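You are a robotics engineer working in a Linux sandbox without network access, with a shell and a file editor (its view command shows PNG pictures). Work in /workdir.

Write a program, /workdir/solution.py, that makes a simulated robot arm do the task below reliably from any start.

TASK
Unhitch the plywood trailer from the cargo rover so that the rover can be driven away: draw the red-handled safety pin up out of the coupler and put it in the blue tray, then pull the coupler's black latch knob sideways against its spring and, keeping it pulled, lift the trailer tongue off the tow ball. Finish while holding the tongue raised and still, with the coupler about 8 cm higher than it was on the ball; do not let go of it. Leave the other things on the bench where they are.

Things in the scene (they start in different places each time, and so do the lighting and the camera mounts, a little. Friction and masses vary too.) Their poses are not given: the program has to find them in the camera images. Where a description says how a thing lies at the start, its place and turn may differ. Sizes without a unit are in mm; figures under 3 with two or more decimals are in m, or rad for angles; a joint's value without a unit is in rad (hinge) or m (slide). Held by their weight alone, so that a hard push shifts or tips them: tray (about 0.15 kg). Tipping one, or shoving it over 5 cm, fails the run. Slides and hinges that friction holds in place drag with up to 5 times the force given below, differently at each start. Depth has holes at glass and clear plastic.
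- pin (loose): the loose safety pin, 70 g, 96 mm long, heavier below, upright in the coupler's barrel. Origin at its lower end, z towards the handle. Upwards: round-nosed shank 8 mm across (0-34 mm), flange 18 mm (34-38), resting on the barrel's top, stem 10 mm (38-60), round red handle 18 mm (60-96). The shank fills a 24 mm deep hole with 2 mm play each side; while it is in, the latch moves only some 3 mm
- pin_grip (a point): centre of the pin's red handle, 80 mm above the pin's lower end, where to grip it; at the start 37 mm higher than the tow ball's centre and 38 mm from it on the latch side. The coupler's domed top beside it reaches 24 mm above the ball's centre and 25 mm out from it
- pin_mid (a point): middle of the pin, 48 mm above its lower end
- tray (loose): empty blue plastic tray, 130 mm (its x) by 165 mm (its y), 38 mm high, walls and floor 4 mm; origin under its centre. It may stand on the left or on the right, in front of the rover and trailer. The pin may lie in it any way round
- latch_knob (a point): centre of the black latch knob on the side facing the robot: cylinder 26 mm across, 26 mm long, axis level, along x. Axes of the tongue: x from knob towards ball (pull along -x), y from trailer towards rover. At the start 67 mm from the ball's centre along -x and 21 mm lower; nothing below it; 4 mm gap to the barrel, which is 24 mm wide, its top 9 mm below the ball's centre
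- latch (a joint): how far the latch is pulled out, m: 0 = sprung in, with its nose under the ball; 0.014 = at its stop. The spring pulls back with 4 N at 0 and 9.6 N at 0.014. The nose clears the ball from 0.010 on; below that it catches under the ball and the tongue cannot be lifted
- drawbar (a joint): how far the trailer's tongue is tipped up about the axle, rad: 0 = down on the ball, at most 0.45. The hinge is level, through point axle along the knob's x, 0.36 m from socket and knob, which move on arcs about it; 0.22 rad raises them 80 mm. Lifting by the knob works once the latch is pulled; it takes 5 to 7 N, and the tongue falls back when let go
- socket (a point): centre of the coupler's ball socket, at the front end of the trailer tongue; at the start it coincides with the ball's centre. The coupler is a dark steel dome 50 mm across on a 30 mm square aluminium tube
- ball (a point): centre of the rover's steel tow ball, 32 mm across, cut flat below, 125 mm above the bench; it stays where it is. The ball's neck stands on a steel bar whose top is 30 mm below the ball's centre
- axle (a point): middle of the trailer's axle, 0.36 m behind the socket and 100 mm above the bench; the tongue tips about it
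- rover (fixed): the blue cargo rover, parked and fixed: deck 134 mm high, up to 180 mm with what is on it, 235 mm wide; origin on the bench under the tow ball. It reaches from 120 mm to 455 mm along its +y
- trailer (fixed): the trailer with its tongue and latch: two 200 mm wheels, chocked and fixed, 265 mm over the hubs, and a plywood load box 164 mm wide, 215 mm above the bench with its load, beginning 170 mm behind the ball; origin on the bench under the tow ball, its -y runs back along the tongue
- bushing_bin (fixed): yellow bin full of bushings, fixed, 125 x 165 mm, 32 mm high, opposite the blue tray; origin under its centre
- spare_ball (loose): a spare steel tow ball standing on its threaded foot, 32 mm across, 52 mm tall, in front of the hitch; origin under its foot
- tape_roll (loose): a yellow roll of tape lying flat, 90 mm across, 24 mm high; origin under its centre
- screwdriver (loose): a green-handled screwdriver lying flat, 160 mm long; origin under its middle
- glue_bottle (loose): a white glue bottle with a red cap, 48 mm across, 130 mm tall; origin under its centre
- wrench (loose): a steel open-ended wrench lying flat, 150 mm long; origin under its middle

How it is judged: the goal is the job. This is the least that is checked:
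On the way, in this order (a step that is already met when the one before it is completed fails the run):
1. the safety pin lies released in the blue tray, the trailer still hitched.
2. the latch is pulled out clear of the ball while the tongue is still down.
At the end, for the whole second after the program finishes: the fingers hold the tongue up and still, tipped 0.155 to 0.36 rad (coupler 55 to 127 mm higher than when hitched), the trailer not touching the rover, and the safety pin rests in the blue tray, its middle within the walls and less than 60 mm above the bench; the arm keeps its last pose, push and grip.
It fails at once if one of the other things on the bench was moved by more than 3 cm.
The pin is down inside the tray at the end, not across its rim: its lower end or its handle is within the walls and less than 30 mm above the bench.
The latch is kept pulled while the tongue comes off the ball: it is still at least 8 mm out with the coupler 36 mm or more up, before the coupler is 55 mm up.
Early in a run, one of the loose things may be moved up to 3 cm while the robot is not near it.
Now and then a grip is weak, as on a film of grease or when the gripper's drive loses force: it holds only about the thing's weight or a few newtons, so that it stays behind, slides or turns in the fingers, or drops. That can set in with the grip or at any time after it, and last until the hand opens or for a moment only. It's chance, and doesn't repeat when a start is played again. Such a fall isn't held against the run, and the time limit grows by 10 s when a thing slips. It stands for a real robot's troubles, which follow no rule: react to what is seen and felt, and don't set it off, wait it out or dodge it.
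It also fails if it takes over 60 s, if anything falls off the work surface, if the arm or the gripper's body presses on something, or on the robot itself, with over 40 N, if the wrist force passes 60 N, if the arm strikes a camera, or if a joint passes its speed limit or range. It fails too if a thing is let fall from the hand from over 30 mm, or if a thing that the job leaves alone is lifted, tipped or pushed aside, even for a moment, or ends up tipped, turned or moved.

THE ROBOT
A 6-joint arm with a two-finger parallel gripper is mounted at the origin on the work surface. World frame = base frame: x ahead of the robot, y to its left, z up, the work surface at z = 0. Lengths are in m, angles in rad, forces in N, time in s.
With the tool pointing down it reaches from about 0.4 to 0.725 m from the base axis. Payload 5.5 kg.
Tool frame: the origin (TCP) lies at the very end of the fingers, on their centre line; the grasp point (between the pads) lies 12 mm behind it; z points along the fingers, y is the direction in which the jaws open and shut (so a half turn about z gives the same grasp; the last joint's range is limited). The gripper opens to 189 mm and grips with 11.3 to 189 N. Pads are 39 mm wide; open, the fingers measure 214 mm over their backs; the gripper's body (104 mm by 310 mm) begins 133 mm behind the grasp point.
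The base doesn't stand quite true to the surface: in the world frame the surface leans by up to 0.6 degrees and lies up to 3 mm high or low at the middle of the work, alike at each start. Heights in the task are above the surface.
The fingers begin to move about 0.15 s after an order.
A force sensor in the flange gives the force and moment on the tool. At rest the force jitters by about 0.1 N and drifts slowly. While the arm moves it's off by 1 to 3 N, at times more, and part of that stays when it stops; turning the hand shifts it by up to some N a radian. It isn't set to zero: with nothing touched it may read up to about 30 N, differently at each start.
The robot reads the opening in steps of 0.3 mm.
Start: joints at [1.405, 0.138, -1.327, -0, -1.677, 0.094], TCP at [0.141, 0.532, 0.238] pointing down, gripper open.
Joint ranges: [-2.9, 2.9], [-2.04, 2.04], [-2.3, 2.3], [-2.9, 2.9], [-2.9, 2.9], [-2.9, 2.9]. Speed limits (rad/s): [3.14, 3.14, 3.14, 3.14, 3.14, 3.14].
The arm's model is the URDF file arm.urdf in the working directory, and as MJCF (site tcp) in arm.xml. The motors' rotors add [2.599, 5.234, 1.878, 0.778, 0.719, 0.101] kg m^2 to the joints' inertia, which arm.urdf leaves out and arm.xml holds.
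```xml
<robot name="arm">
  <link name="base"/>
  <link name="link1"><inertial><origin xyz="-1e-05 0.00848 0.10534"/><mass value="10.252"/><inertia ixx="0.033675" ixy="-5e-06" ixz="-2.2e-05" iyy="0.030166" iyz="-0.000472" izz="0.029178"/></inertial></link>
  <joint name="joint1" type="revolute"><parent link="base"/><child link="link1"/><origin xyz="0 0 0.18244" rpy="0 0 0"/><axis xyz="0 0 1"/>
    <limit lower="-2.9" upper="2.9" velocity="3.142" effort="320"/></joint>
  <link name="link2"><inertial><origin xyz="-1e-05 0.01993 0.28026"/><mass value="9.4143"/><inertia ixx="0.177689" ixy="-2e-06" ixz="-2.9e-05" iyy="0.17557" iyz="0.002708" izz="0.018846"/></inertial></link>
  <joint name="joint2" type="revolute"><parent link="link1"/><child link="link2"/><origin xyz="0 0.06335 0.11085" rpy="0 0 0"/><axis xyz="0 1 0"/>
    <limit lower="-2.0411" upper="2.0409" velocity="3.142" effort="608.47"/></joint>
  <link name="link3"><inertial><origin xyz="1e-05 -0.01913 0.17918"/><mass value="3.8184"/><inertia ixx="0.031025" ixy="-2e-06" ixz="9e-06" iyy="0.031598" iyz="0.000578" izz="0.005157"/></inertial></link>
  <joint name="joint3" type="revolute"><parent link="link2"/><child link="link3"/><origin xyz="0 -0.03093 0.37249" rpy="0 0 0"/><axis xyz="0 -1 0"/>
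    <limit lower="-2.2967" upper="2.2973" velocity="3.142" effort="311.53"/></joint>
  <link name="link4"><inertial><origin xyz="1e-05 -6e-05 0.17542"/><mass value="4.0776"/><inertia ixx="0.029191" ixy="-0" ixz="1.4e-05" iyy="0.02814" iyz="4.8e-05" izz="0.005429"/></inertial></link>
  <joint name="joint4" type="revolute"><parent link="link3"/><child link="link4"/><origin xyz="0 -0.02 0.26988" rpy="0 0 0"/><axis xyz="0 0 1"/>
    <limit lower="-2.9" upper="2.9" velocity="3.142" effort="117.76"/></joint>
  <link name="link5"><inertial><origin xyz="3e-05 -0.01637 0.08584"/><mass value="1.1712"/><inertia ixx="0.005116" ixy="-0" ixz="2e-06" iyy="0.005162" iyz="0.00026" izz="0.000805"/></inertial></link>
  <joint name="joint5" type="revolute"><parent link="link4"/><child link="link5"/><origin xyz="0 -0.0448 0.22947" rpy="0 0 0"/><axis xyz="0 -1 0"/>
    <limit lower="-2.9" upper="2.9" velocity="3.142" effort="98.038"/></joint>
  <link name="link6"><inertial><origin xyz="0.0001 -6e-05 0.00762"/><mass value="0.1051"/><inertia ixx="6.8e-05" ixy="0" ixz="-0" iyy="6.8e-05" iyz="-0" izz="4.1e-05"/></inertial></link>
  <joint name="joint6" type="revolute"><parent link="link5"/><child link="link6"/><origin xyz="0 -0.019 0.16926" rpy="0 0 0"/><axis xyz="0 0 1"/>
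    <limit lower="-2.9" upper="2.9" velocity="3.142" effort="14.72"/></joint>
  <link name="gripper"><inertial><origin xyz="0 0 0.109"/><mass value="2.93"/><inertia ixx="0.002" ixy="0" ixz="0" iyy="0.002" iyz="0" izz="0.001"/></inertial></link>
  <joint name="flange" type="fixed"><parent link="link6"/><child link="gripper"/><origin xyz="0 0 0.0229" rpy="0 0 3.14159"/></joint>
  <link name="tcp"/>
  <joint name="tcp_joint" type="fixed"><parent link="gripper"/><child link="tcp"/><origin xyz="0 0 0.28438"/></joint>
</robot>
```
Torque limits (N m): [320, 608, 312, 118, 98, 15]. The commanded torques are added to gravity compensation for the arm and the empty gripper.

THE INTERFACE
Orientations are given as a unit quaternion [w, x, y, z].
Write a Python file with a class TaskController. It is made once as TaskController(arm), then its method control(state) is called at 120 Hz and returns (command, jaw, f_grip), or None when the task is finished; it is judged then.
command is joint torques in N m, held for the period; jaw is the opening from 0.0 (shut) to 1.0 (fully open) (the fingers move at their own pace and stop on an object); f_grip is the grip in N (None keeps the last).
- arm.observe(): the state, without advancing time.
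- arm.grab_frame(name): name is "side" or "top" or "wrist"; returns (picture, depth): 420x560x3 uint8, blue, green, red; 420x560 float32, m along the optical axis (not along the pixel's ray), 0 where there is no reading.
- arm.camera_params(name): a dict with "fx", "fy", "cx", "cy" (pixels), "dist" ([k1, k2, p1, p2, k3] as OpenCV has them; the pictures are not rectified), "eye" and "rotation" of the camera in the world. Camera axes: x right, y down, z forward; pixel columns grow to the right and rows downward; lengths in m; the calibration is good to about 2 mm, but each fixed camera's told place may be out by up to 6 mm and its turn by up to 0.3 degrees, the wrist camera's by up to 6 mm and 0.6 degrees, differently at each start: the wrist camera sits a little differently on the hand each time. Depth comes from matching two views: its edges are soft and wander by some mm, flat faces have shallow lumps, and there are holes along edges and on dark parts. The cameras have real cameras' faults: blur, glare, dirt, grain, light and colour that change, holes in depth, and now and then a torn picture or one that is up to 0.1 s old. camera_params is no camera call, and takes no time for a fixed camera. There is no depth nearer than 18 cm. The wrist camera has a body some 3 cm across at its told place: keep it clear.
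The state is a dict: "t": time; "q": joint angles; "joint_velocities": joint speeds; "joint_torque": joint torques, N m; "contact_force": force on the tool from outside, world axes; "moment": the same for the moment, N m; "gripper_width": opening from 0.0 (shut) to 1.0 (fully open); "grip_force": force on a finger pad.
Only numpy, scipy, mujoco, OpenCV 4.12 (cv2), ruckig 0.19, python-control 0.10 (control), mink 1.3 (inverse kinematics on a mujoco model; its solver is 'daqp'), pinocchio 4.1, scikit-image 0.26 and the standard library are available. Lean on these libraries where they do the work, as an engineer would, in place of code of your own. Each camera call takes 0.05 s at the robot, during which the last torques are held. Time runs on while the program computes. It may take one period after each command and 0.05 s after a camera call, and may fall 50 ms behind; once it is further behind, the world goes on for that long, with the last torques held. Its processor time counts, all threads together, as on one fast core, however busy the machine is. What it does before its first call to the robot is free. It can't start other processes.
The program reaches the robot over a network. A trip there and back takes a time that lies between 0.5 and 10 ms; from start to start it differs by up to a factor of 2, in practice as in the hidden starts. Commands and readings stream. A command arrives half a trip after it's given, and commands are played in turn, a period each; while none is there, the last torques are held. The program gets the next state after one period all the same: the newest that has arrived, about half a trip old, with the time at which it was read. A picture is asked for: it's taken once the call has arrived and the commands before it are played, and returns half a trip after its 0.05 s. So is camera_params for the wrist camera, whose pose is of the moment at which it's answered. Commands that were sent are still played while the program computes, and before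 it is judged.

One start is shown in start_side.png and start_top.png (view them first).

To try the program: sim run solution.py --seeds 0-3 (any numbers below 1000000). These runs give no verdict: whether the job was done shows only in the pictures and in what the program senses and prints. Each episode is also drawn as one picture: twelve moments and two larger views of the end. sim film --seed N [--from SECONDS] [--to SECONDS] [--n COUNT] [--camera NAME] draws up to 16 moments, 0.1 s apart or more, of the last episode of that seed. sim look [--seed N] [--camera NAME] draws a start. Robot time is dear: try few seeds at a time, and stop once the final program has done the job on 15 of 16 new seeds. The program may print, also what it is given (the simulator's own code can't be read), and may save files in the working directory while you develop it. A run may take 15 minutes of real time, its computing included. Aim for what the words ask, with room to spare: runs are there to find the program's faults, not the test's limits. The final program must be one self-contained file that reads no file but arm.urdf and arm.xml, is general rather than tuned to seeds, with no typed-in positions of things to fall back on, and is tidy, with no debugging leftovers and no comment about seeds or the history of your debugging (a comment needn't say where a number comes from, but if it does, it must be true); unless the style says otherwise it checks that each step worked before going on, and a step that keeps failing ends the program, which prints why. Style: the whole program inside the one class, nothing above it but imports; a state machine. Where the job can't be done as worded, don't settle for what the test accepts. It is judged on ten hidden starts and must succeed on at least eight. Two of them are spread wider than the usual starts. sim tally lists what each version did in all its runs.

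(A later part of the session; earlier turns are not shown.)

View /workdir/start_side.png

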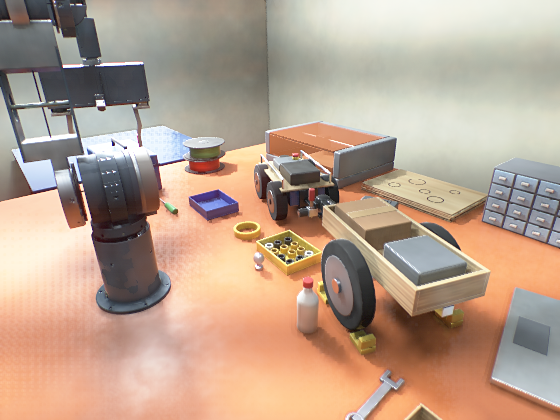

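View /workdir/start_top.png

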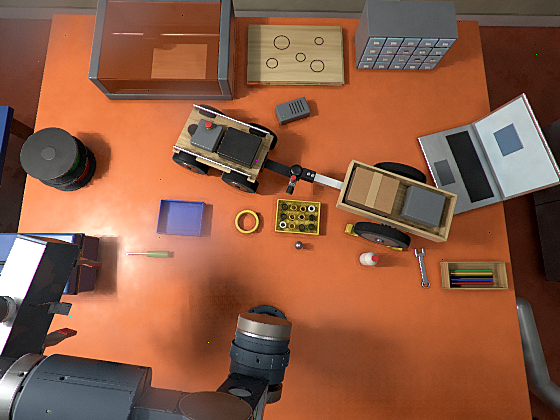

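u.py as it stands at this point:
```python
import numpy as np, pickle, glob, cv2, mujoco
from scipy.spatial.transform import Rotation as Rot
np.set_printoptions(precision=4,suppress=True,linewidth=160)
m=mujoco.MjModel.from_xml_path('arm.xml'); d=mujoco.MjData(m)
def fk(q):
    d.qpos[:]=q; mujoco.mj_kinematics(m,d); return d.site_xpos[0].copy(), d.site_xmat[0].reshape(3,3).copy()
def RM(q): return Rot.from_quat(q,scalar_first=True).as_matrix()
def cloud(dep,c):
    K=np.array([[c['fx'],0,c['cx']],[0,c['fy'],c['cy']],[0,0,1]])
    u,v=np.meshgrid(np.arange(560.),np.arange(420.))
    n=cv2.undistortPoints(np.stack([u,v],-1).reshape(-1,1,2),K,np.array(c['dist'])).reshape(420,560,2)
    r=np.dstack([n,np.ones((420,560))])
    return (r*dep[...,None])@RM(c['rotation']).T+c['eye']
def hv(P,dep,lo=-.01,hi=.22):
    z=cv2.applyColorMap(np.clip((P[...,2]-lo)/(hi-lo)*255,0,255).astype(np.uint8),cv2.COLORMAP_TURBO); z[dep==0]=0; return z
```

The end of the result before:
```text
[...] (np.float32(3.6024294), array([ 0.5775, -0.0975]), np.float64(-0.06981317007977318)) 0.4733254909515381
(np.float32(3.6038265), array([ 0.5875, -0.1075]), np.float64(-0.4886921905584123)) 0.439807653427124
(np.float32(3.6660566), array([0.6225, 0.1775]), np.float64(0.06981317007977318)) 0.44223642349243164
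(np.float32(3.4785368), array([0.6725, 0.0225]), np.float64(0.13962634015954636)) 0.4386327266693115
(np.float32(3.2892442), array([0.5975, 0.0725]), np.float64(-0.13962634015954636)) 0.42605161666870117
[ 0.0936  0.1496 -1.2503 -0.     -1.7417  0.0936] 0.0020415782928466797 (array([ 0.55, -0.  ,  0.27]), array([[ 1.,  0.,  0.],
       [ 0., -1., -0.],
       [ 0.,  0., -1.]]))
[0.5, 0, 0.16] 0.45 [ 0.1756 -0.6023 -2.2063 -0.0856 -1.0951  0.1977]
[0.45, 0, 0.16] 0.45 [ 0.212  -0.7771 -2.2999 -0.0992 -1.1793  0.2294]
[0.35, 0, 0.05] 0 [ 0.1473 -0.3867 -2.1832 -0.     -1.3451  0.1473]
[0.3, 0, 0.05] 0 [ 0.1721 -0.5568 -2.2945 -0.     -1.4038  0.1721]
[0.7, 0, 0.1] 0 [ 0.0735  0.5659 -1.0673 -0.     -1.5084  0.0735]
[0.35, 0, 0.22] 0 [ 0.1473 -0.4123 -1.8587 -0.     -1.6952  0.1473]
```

```bash
cd /workdir; sim run p1.py --seeds 0; sim run p1.py --seeds 11;  cat > v2.py <<'E'
from u import *
import sys
o=[]
for fn in sorted(glob.glob('data/p*')):
    log,fr=pickle.load(open(fn,'rb'))
    for k in (2,4,6,7):
        n,im,dep,c,s=fr[k]; o.append(np.vstack([im,hv(cloud(dep,c),dep)]))
cv2.imwrite('m.png',np.vstack([np.hstack(o[:4]),np.hstack(o[4:8])]))
L=np.array(log)
for r in L[::20]: print(f'{r[0]:.2f}',np.round(r[7:13]*1e3,1),np.round(r[13:19],1),np.round(r[25:28],1),np.round(r[31:33],2),np.round(r[33:]*1e3,1))
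E
python v2.py; python -c "import matplotlib"
```

View /workdir/m.png

```text
seed 0: ran (10.59 s, 0.38 s of it while the program computed)
  peaks (forces smoothed over 0.04 s; joint_speed as a share of its limit): {'wrist_N': 4.98, 'joint_speed': 0.56}
  printed:
    3.6683505 [ 0.6225 -0.0025] -0.13962634015954636 0.7083
    [ 9.75696640e-02  2.17490602e-01 -1.16283987e+00 -5.05132935e-11
     -1.76126218e+00  2.37198658e-01]
seed 0 drawn, picture: /workdir/pics/film_7_0.png
1 run
seed 11: ran (10.39 s, 0.3 s of it while the program computed)
  peaks (forces smoothed over 0.04 s; joint_speed as a share of its limit): {'wrist_N': 4.5, 'joint_speed': 0.51}
  printed:
    3.2892442 [0.5975 0.0725] -0.13962634015954636 0.6333
    [ 2.36922179e-01  1.62542410e-01 -1.22566547e+00 -6.82267371e-12
     -1.75338477e+00  3.76551173e-01]
seed 11 drawn, picture: /workdir/pics/film_8_11.png
1 run
0.00 [0. 0. 0. 0. 0. 0.] [-0.   0.   0.1  0.   0.   0. ] [-3.7  2.5 -3. ] [1. 0.] [0. 0. 0.]
0.47 [ 0.  0. -0. -0.  0.  0.] [ 0.   0.1 -0.1  0.  -0.   0. ] [-3.7  2.4 -2.9] [1. 0.] [ 0. -0.  0.]
0.74 [ 0.   0.3  2.1 -0.  -1.8  0. ] [-0.1 -4.4 14.4 -0.5 -2.5  0. ] [-3.6  2.4 -2.8] [1. 0.] [-0.   0.  -0.9]
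0.91 [  0.    4.4  14.5  -0.  -11.3   0. ] [-0.9 17.3 33.5 -0.8 -5.4  0. ] [-3.8  2.4 -6.1] [1. 0.] [-0.1 -0.4 -4.7]
1.07 [ 0.   7.1  9.9  0.  -6.6  0. ] [-1.  28.4 25.1 -0.5 -4.   0. ] [-3.8  2.7 -2.1] [1. 0.] [-0.1 -0.6 -1. ]
1.24 [ 0.   2.   2.   0.  -0.6  0. ] [-0.9 23.9 18.4 -0.3 -2.9  0. ] [-3.9  3.  -0.9] [1. 0.] [-0.1 -0.4  0.2]
1.41 [ 0.  -0.4 -1.5 -0.   1.6  0. ] [-1.  23.8 23.1 -0.5 -3.7  0. ] [-3.6  2.5 -3.3] [1. 0.] [-0.  -0.2  0.5]
1.57 [-3.8 -0.7 -2.  -0.1  2.   2.4] [-27.6  24.7  19.8  -3.1  -3.1   0.3] [-8.9  3.3 -2.3] [1. 0.] [-2.1  0.3  0.6]
1.74 [-3.2 -1.3 -4.9 -0.1  4.7 12.7] [-28.8  24.2  10.3  -3.   -1.2   0.9] [-8.   4.8 -1.9] [1. 0.] [-1.8  0.1  1.7]
1.91 [ -1.8  -2.7 -10.9  -0.1  10.3   7.2] [-30.2  22.7  -7.7  -2.7   2.5   0.9] [-6.7  5.8 -3.3] [1. 0.] [-1.3 -0.4  3.8]
2.08 [ -1.   -4.4 -18.   -0.   12.3   1.3] [-18.5  19.6 -27.9  -1.    3.3   0.8] [-3.1  5.3 -0.3] [1. 0.] [-0.   1.   6.4]
2.24 [ -0.5  -5.  -10.3  -0.1   5.3  -0.6] [-18.6   0.3 -23.8  -1.3   3.    0.8] [-3.5  4.8 -3. ] [1. 0.] [0.7 1.2 2.3]
2.41 [-0.2 -5.7 -4.5 -0.1  2.  -0.3] [-17.  -18.4 -23.4  -1.4   3.    0.8] [-1.8  2.6 -2. ] [1. 0.] [ 0.5  0.5 -0.9]
2.58 [ 0.  -5.7 -3.1 -0.   1.5 -0.8] [ -3.9 -29.5 -23.2  -0.2   3.4   0.7] [-2.   0.1 -2.8] [1. 0.] [ 0.4  0.1 -1.7]
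2.74 [ 0.7 -1.9 -0.9 -0.   0.3 -1.4] [ -1.2 -24.8 -23.3   0.    3.7   0.6] [-3.6 -0.3 -2.9] [1. 0.] [ 0.2 -0.3 -0.6]
2.91 [ 1.2  0.   0.2 -0.1 -0.2 -1.4] [ -2.  -24.1 -23.1  -0.1   3.8   0.6] [-4.4  0.8 -2.4] [1. 0.] [ 0.1 -0.6 -0.1]
3.08 [ 1.2  0.2  0.3 -0.1 -0.3 -1. ] [-10.3 -23.9 -23.3  -1.    3.7   0.6] [-4.7  4.  -2.7] [1. 0.] [ 0.1 -0.6 -0. ]
3.24 [ 1.2  0.2  0.3 -0.1 -0.3 -1. ] [ -8.2 -23.4 -23.   -0.8   3.7   0.6] [-4.7  4.2 -2.5] [1. 0.] [ 0.1 -0.6 -0. ]
3.41 [ 1.2  0.2  0.3 -0.1 -0.3 -1. ] [ -6.3 -22.8 -22.8  -0.6   3.6   0.5] [-4.8  4.1 -2.6] [1. 0.] [ 0.1 -0.6 -0. ]
3.67 [ 1.2  0.2  0.3 -0.1 -0.3 -1. ] [ -3.5 -26.6 -24.1  -0.5   3.8   0.5] [-4.8  4.3 -2.7] [1. 0.] [ 0.1 -0.6 -0. ]
3.84 [ 6.1 -1.  -2.2 -6.6  1.4  2.6] [ 20.8 -58.7 -39.2  -6.    6.5   0.8] [-1.8  1.4 -1.7] [1. 0.] [ 0.  -0.2  0.1]
4.01 [  6.   -2.4  -5.7 -14.3   4.3   3.3] [ 19.1 -56.1 -46.3  -9.1   6.9   1. ] [-2.7  3.8 -1.6] [1. 0.] [-1.   3.4  0.5]
4.17 [ 2.7 -1.9 -4.4 -7.4  4.5  3.5] [ 15.  -28.7 -37.9  -9.1   5.2   1.1] [-6.   3.6 -2.8] [1. 0.] [-1.2  1.6  0.3]
4.34 [ 1.3  0.7  1.1 -3.   0.2  2.5] [  7.3  -3.5 -21.7  -7.7   3.4   0.8] [-7.3  4.  -4.6] [1. 0.] [-0.9  0.3 -0.9]
4.51 [-0.4  2.8  5.6  1.2 -4.1 -1.6] [  5.   -2.9 -15.9  -6.    3.1   0.5] [-7.4  4.4 -4.3] [1. 0.] [-0.1 -0.2 -1.4]
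4.67 [-1.2  2.9  6.   3.5 -4.7 -4. ] [ 10.6 -18.4 -20.8  -6.5   3.4   0.6] [-5.4  3.9 -2.8] [1. 0.] [ 0.3 -0.5 -1.2]
4.84 [-1.2  2.9  6.   3.5 -4.7 -4. ] [  9.3 -13.2 -14.3  -5.8   2.6   0.5] [-5.4  3.8 -3.1] [1. 0.] [ 0.3 -0.6 -1.2]
5.01 [-1.2  2.9  6.1  3.5 -4.7 -4. ] [ 7.9 -7.6 -7.8 -5.1  1.7  0.3] [-5.6  4.  -3. ] [1. 0.] [ 0.3 -0.6 -1.2]
5.28 [-1.2  2.9  6.   3.5 -4.7 -4. ] [ 6.  -0.9 -0.7 -4.3  0.8  0.2] [-5.4  4.  -3. ] [1. 0.] [ 0.3 -0.6 -1.2]
5.45 [ -9.    9.3  17.9  17.  -12.9 -15.7] [-23.6  51.2  39.9   8.6  -5.8  -1.1] [-7.8  5.1 -4.5] [0.99 0.  ] [ 1.5 -1.5 -2.1]
5.62 [ -8.4   6.5  15.7  25.2 -13.1 -15.8] [-19.1  52.9  39.   10.1  -6.4  -1.1] [-7.2  4.2 -2.7] [0.76 0.  ] [ 3.5 -5.4 -0.9]
5.78 [-2.3  3.3  6.9  8.4 -5.9 -5.7] [-11.3  33.8  32.    7.5  -5.5  -0.8] [-5.9  3.2 -2.4] [0.5 0. ] [ 1.  -2.4 -0.9]
5.95 [ 0.9  1.   1.4 -1.9 -0.9  1.3] [-6.3  7.2 23.9  6.4 -3.7 -0.6] [-3.   3.3 -2.6] [0.27 0.  ] [-0.3  0.4 -0.3]
6.12 [ 1.6 -1.2 -2.8 -4.2  2.8  3.5] [-6.8  4.1 19.8  6.1 -2.8 -0.6] [-4.   3.3 -2.4] [0.25 0.  ] [-0.5  1.   0.5]
6.28 [ 1.3 -2.1 -4.2 -3.5  3.7  3. ] [-9.9 23.3 22.2  5.8 -3.4 -0.6] [-5.   3.8 -2.1] [0.25 0.  ] [-0.3  1.   0.8]
6.45 [ 1.3 -2.1 -4.2 -3.5  3.7  3. ] [-8.2 19.3 18.2  4.9 -2.6 -0.5] [-5.5  3.7 -1.9] [0.25 0.  ] [-0.3  0.9  0.8]
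6.62 [ 1.3 -2.1 -4.2 -3.5  3.7  3. ] [-6.5 15.2 14.4  3.9 -1.8 -0.4] [-5.3  3.8 -2.2] [0.25 0.  ] [-0.3  1.   0.8]
6.78 [ 1.3 -2.1 -4.2 -3.5  3.7  3. ] [-4.8 11.4 10.4  3.  -1.  -0.3] [-5.4  3.8 -2.2] [0.25 0.  ] [-0.3  0.9  0.8]
6.95 [ 1.3 -2.1 -4.2 -3.5  3.7  3. ] [-3.   7.3  6.5  2.  -0.2 -0.2] [-5.4  3.9 -2.2] [0.25 0.  ] [-0.3  1.   0.8]
7.12 [ 1.3 -2.1 -4.2 -3.5  3.7  3. ] [-1.4  3.3  2.6  1.   0.6 -0.1] [-5.   3.8 -2.2] [0.25 0.  ] [-0.3  1.   0.8]
7.33 [ 1.3 -2.1 -4.2 -3.5  3.7  3. ] [ 0.3 -1.7 -1.5  0.1  1.3  0. ] [-5.4  3.7 -2.1] [0.25 0.  ] [-0.3  0.9  0.8]
7.50 [ -0.5  -7.6 -11.7  -3.5   2.2   1.2] [ -8.8 -43.6 -29.3  -1.8  -2.8  -0.1] [-1.2  4.6 -3. ] [0.24 0.  ] [3.1 2.8 1.5]
7.67 [ -3.7  -6.2 -12.6  -3.5  -4.1  -9. ] [-14.2 -41.4 -30.   -3.5  -5.5  -0.8] [-2.1  6.1 -3.1] [0.03 0.  ] [6.3 5.3 2.9]
7.83 [-1.5 -1.9 -4.2 -3.5 -2.5 -9.9] [-12.2 -29.2 -26.9  -4.4  -4.2  -0.8] [-4.   4.2 -2.5] [0. 0.] [2.4 3.  1. ]
8.00 [-0.4 -0.   0.  -3.5 -0.9 -3. ] [-12.5 -27.7 -26.3  -5.6  -4.2  -0.7] [-4.7  4.1 -2.2] [0. 0.] [ 0.1  1.9 -0.2]
8.17 [-0.2  0.7  1.2 -3.5 -0.6 -0.1] [-10.4 -13.5 -24.1  -6.5  -3.1  -0.7] [-5.6  2.8 -2.3] [0. 0.] [-0.4  1.7 -0.5]
8.33 [ 0.1  1.1  1.6 -3.5 -0.5  0.8] [ -9.2 -10.8 -23.   -7.6  -2.8  -0.6] [-6.1  2.6 -2.5] [0. 0.] [-0.5  1.5 -0.6]
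8.50 [ 0.1  1.   1.4  0.3 -0.2  1.1] [-10.5 -19.5 -22.9  -6.3  -3.5  -0.6] [-4.8  3.8 -2.6] [0. 0.] [-0.4 -0.2 -0.3]
8.67 [ 0.1  1.   1.4  0.8 -0.1  1.1] [-10.8 -19.  -21.6  -6.4  -3.7  -0.6] [-4.9  3.9 -3. ] [0. 0.] [-0.4 -0.5 -0.3]
8.83 [ 0.1  1.   1.4  0.8 -0.1  1.1] [-10.5 -16.8 -20.2  -6.1  -3.5  -0.6] [-4.6  4.1 -2.9] [0. 0.] [-0.4 -0.5 -0.3]
9.00 [ 0.1  1.   1.4  0.8 -0.1  1.1] [-10.3 -14.5 -18.8  -5.8  -3.4  -0.5] [-4.6  4.1 -3.1] [0. 0.] [-0.4 -0.5 -0.3]
```

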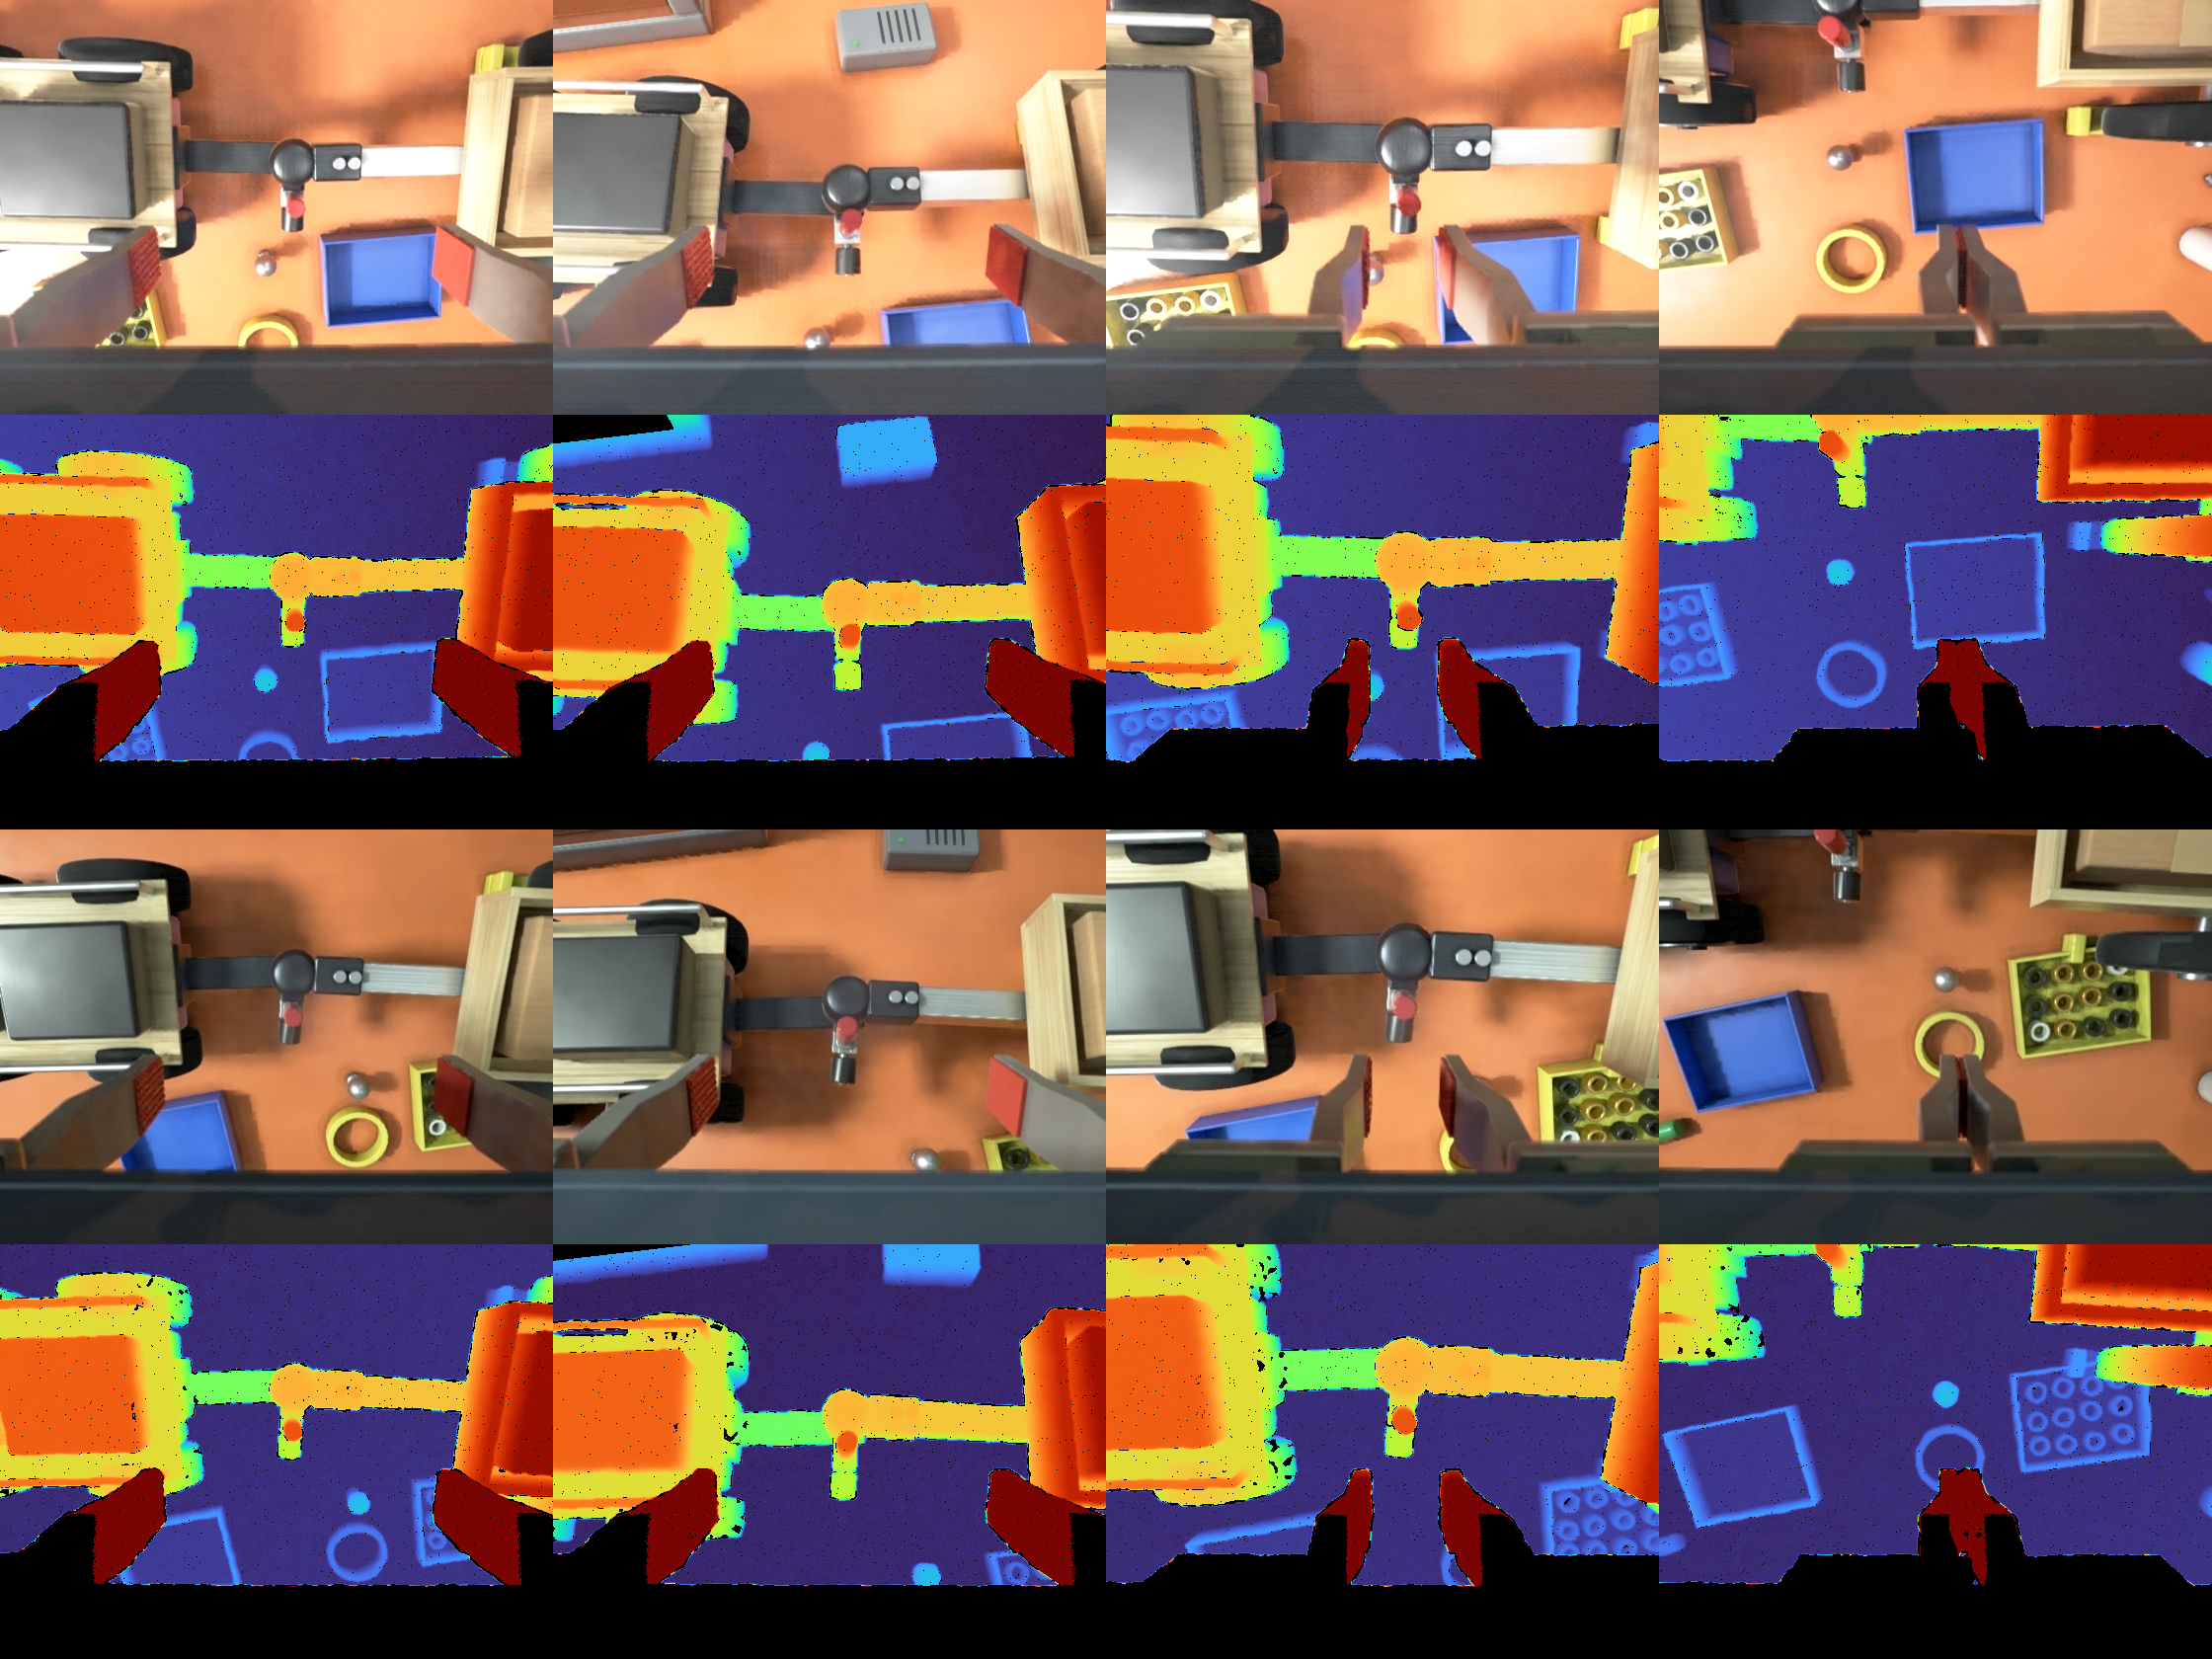

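```bash
cd /workdir; cat > v3.py <<'E'
from u import *
from scipy.signal import savgol_filter as sg
import matplotlib; matplotlib.use('Agg'); import matplotlib.pyplot as plt
fig,ax=plt.subplots(2,6,figsize=(20,8))
for n,fn in enumerate(sorted(glob.glob('data/p*'))):
    log,fr=pickle.load(open(fn,'rb'));L=np.array(log)
    q=L[:,1:7];v=sg(q,11,3,1,1/120,axis=0);a=sg(q,15,3,2,1/120,axis=0);tau=sg(np.roll(L[:,13:19],1,0),11,2,axis=0)
    F=[];G=[]
    for i in range(len(q)):
        d.qpos[:]=q[i];d.qvel[:]=0;d.qacc[:]=0;mujoco.mj_inverse(m,d);g=d.qfrc_inverse.copy()
        d.qvel[:]=v[i];d.qacc[:]=a[i];mujoco.mj_inverse(m,d);F.append(tau[i]-d.qfrc_inverse+g);G.append(g)
    F=np.array(F);G=np.array(G)
    for j in range(6):
        k=abs(v[:,j])>.01
        ax[n,j].scatter(v[:,j],F[:,j],c=abs(G[:,j]),s=5)
        s=np.sign(v[k,j]);A=np.c_[s,v[k,j],np.ones(k.sum())]
        print(j,np.linalg.lstsq(A,F[k,j],rcond=None)[0],np.linalg.lstsq(np.c_[A,s*abs(G[k,j])],F[k,j],rcond=None)[0],G[:,j].min(),G[:,j].max())
plt.tight_layout();plt.savefig('m.png',dpi=90)
fig,ax=plt.subplots(4,3,figsize=(20,18))
for n,(fn,b,yaw) in enumerate(zip(sorted(glob.glob('data/p*')),([.6225,-.0025,.125],[.5975,.0725,.125]),(-.11,-.19))):
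  log,fr=pickle.load(open(fn,'rb'))
  for r,k in enumerate((4,6)):
    _,im,dep,c,s=fr[k];P=(cloud(dep,c)[dep>0]-b)@Rot.from_euler('z',yaw).as_matrix()*1e3
    P=P[(abs(P[:,0]+20)<80)&(P[:,1]>-200)&(P[:,1]<60)&(P[:,2]>-50)&(P[:,2]<65)]
    A=ax[2*n+r];A[0].scatter(P[:,1],P[:,0],c=P[:,2],s=3,cmap='turbo');Q=P[abs(P[:,1])<25];A[1].scatter(Q[:,0],Q[:,2],s=2,c=Q[:,1]);Q=P[abs(P[:,0])<25];A[2].scatter(Q[:,1],Q[:,2],s=2,c=Q[:,0])
    for x in A:x.set_aspect(1);x.grid()
plt.tight_layout();plt.savefig('m2.png',dpi=90)
E
python v3.py
```

View /workdir/m.png

View /workdir/m2.png

```text
0 [11.0792  6.5463 -0.0089] [11.0792  6.5463 -0.0089  0.    ] 0.0 0.0
1 [23.548  10.4713  0.3471] [17.94   11.6605 -0.0943  0.1138] -59.460970587865035 -19.187591851653625
2 [23.4703  9.8432  0.0247] [16.1486  9.6057  0.0302  0.1626] 43.9137495403957 49.073863433233086
3 [6.5897 3.4073 0.0036] [6.3609 3.3305 0.0096 0.0743] -4.22230053096308 -2.5341602299619925
4 [3.7633 2.0553 0.0069] [3.7535 1.9762 0.0019 0.0409] -0.11636129402682371 3.902954567451724
5 [ 0.6471  0.4774 -0.0017] [  0.6474   0.47    -0.0019 171.3156] -2.7113360227426497e-05 5.92152455274747e-07
0 [11.0755  6.5998  0.0094] [11.0755  6.5998  0.0094  0.    ] 0.0 0.0
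1 [23.0994 10.5712  0.0965] [18.2478 11.7363 -0.0411  0.1073] -56.09822571496933 -17.27039644713939
2 [23.4557  9.8393  0.0443] [15.5573  9.5288  0.0145  0.1765] 43.9137817228593 48.59536588682003
3 [ 6.6138  3.387  -0.001 ] [6.4286 3.3062 0.0034 0.0583] -5.028622758805252 -2.5339200663729127
4 [3.76   2.0479 0.0038] [ 3.7521  1.9674 -0.0014  0.0427] -0.04456392356172678 3.363286539184317
5 [ 0.6482  0.4721 -0.0018] [ 0.6484  0.4693 -0.0018 97.0451] -2.7391034315815688e-05 4.459865589542811e-07
```

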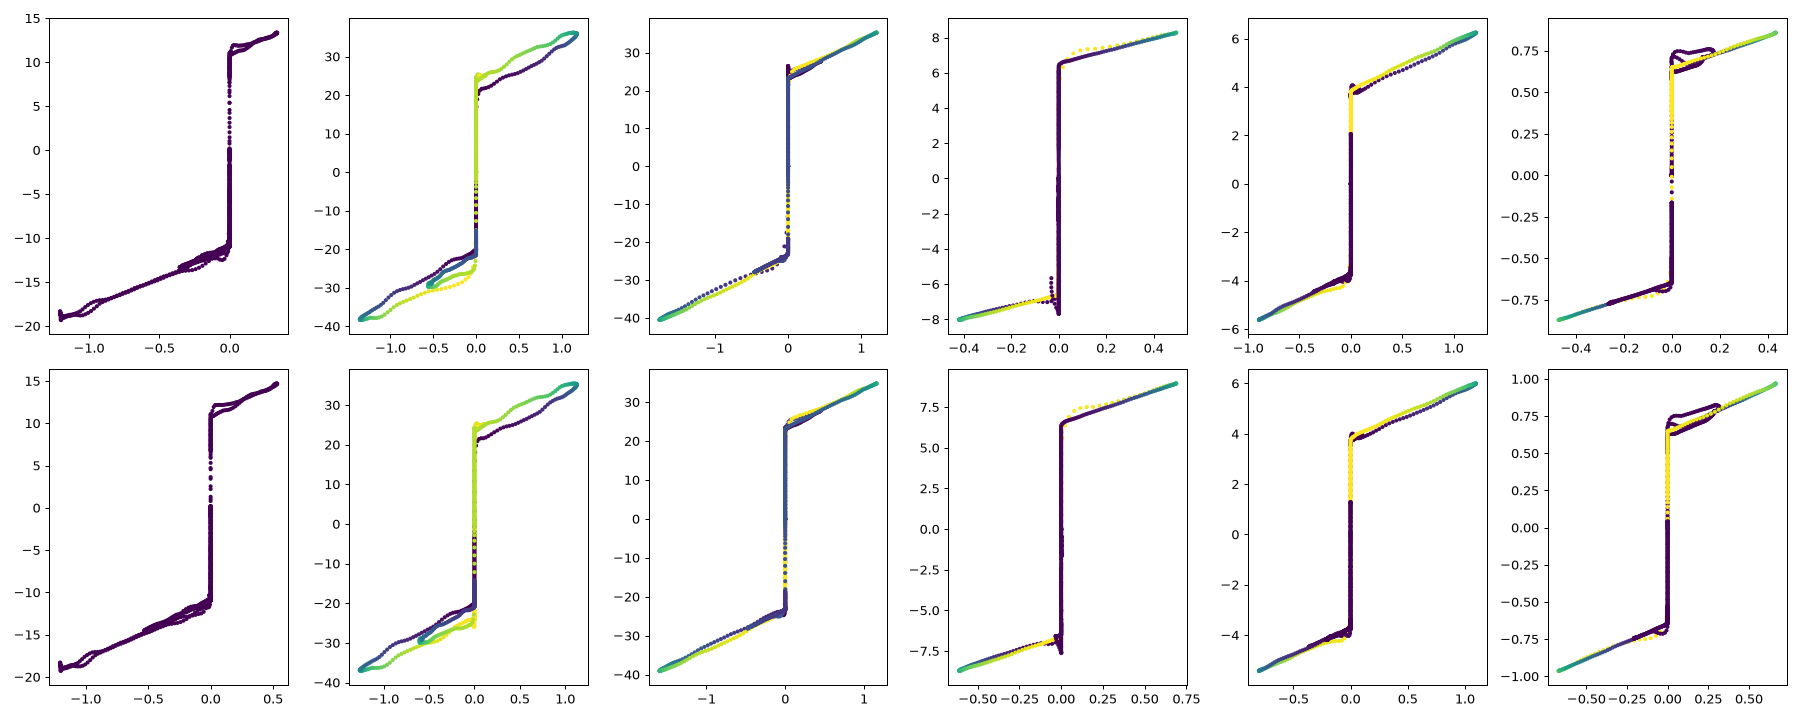

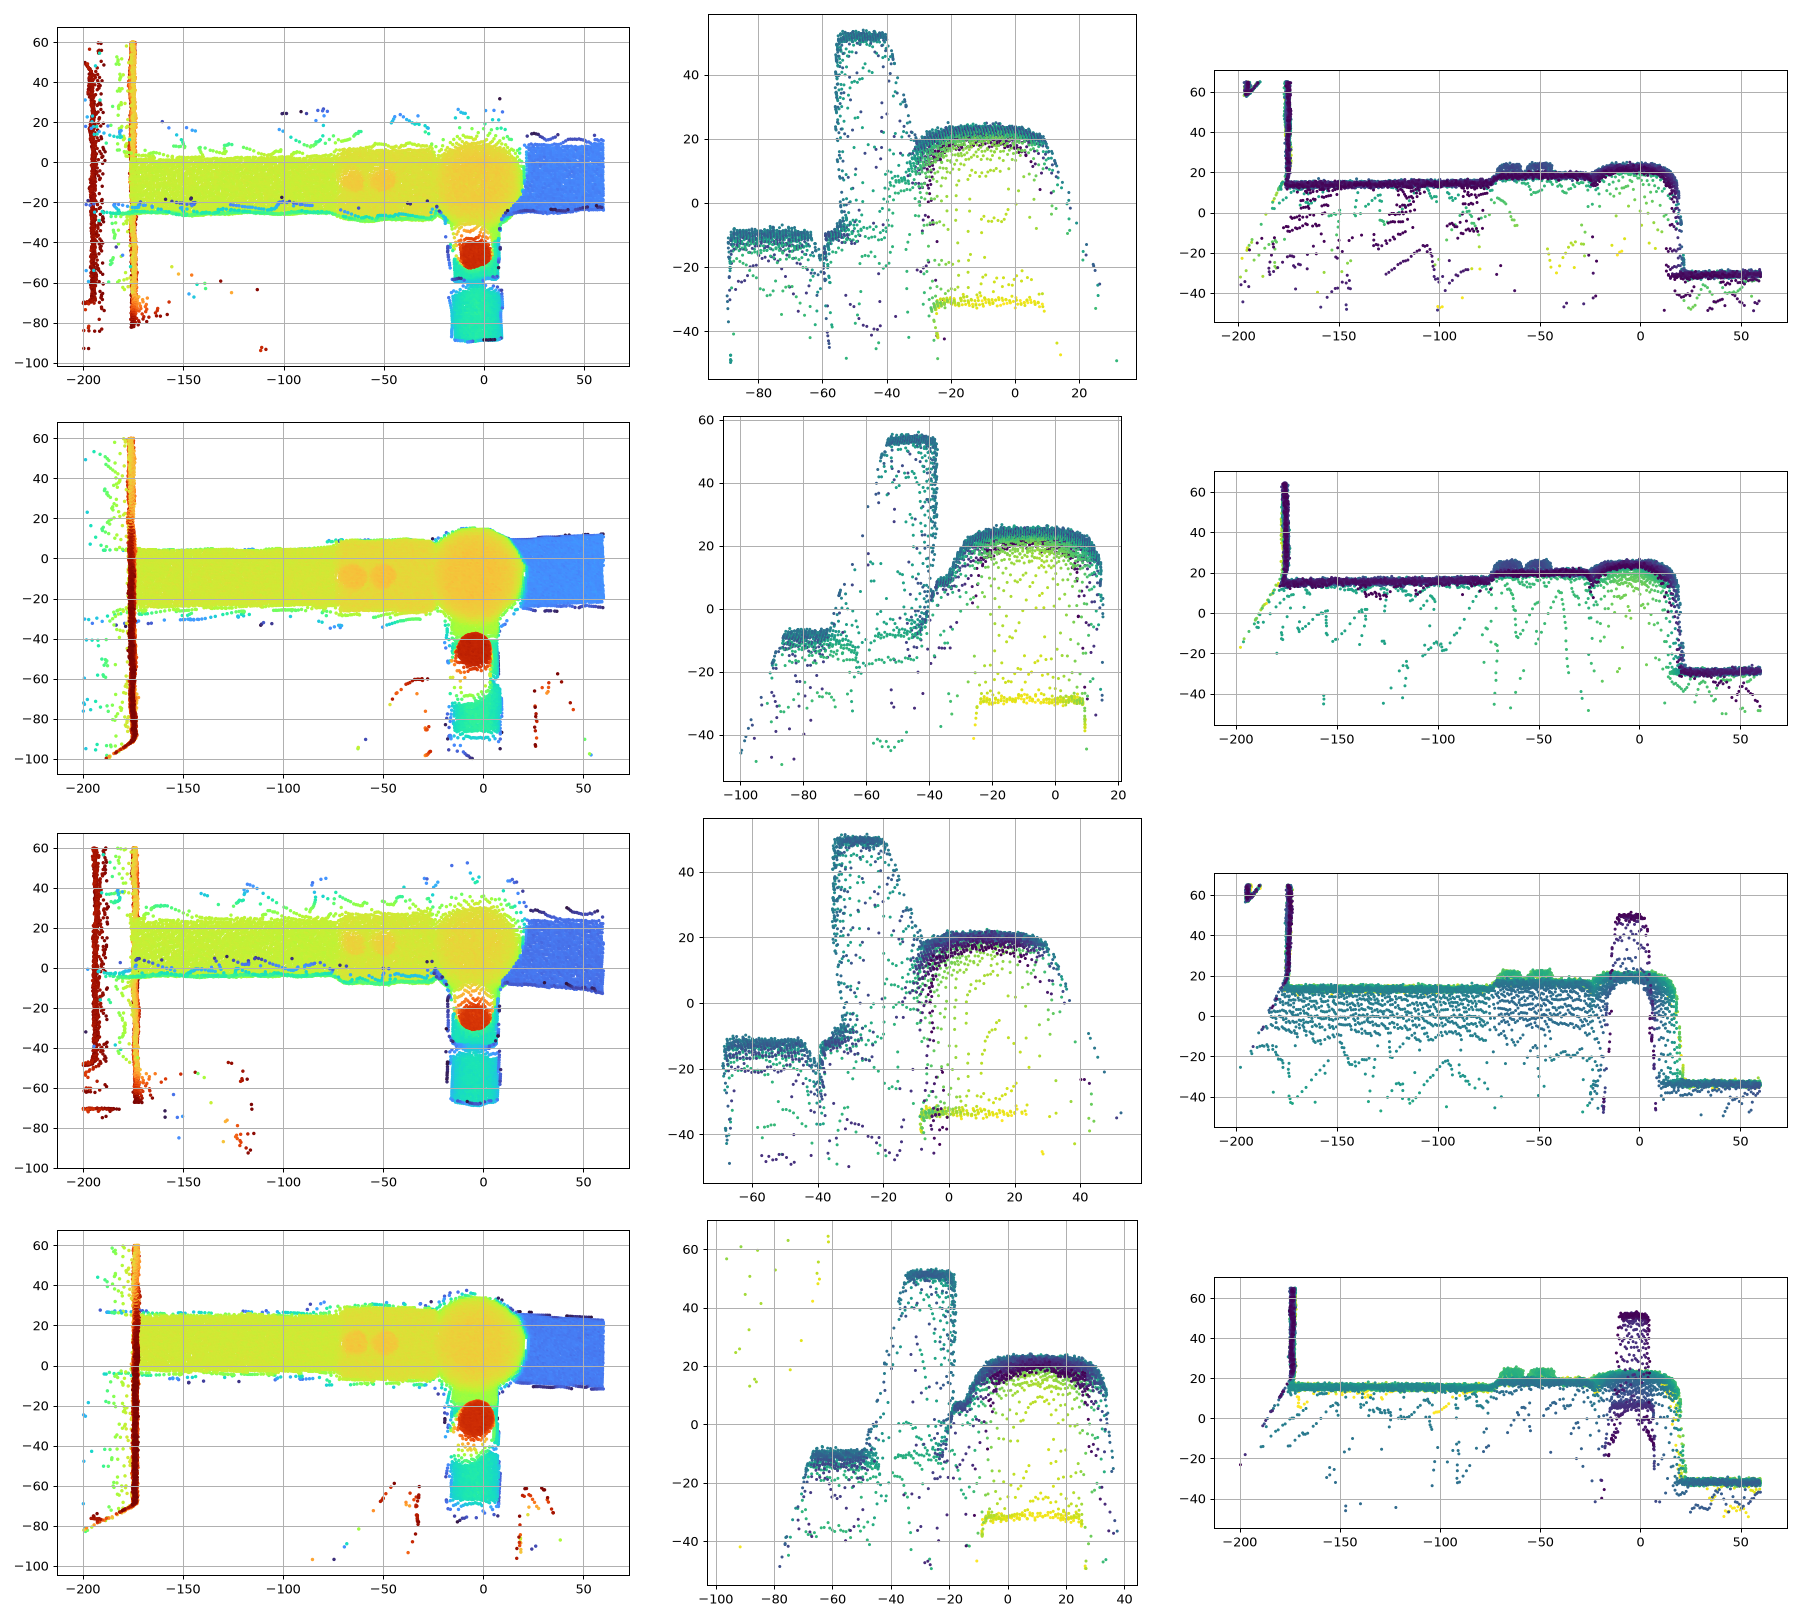

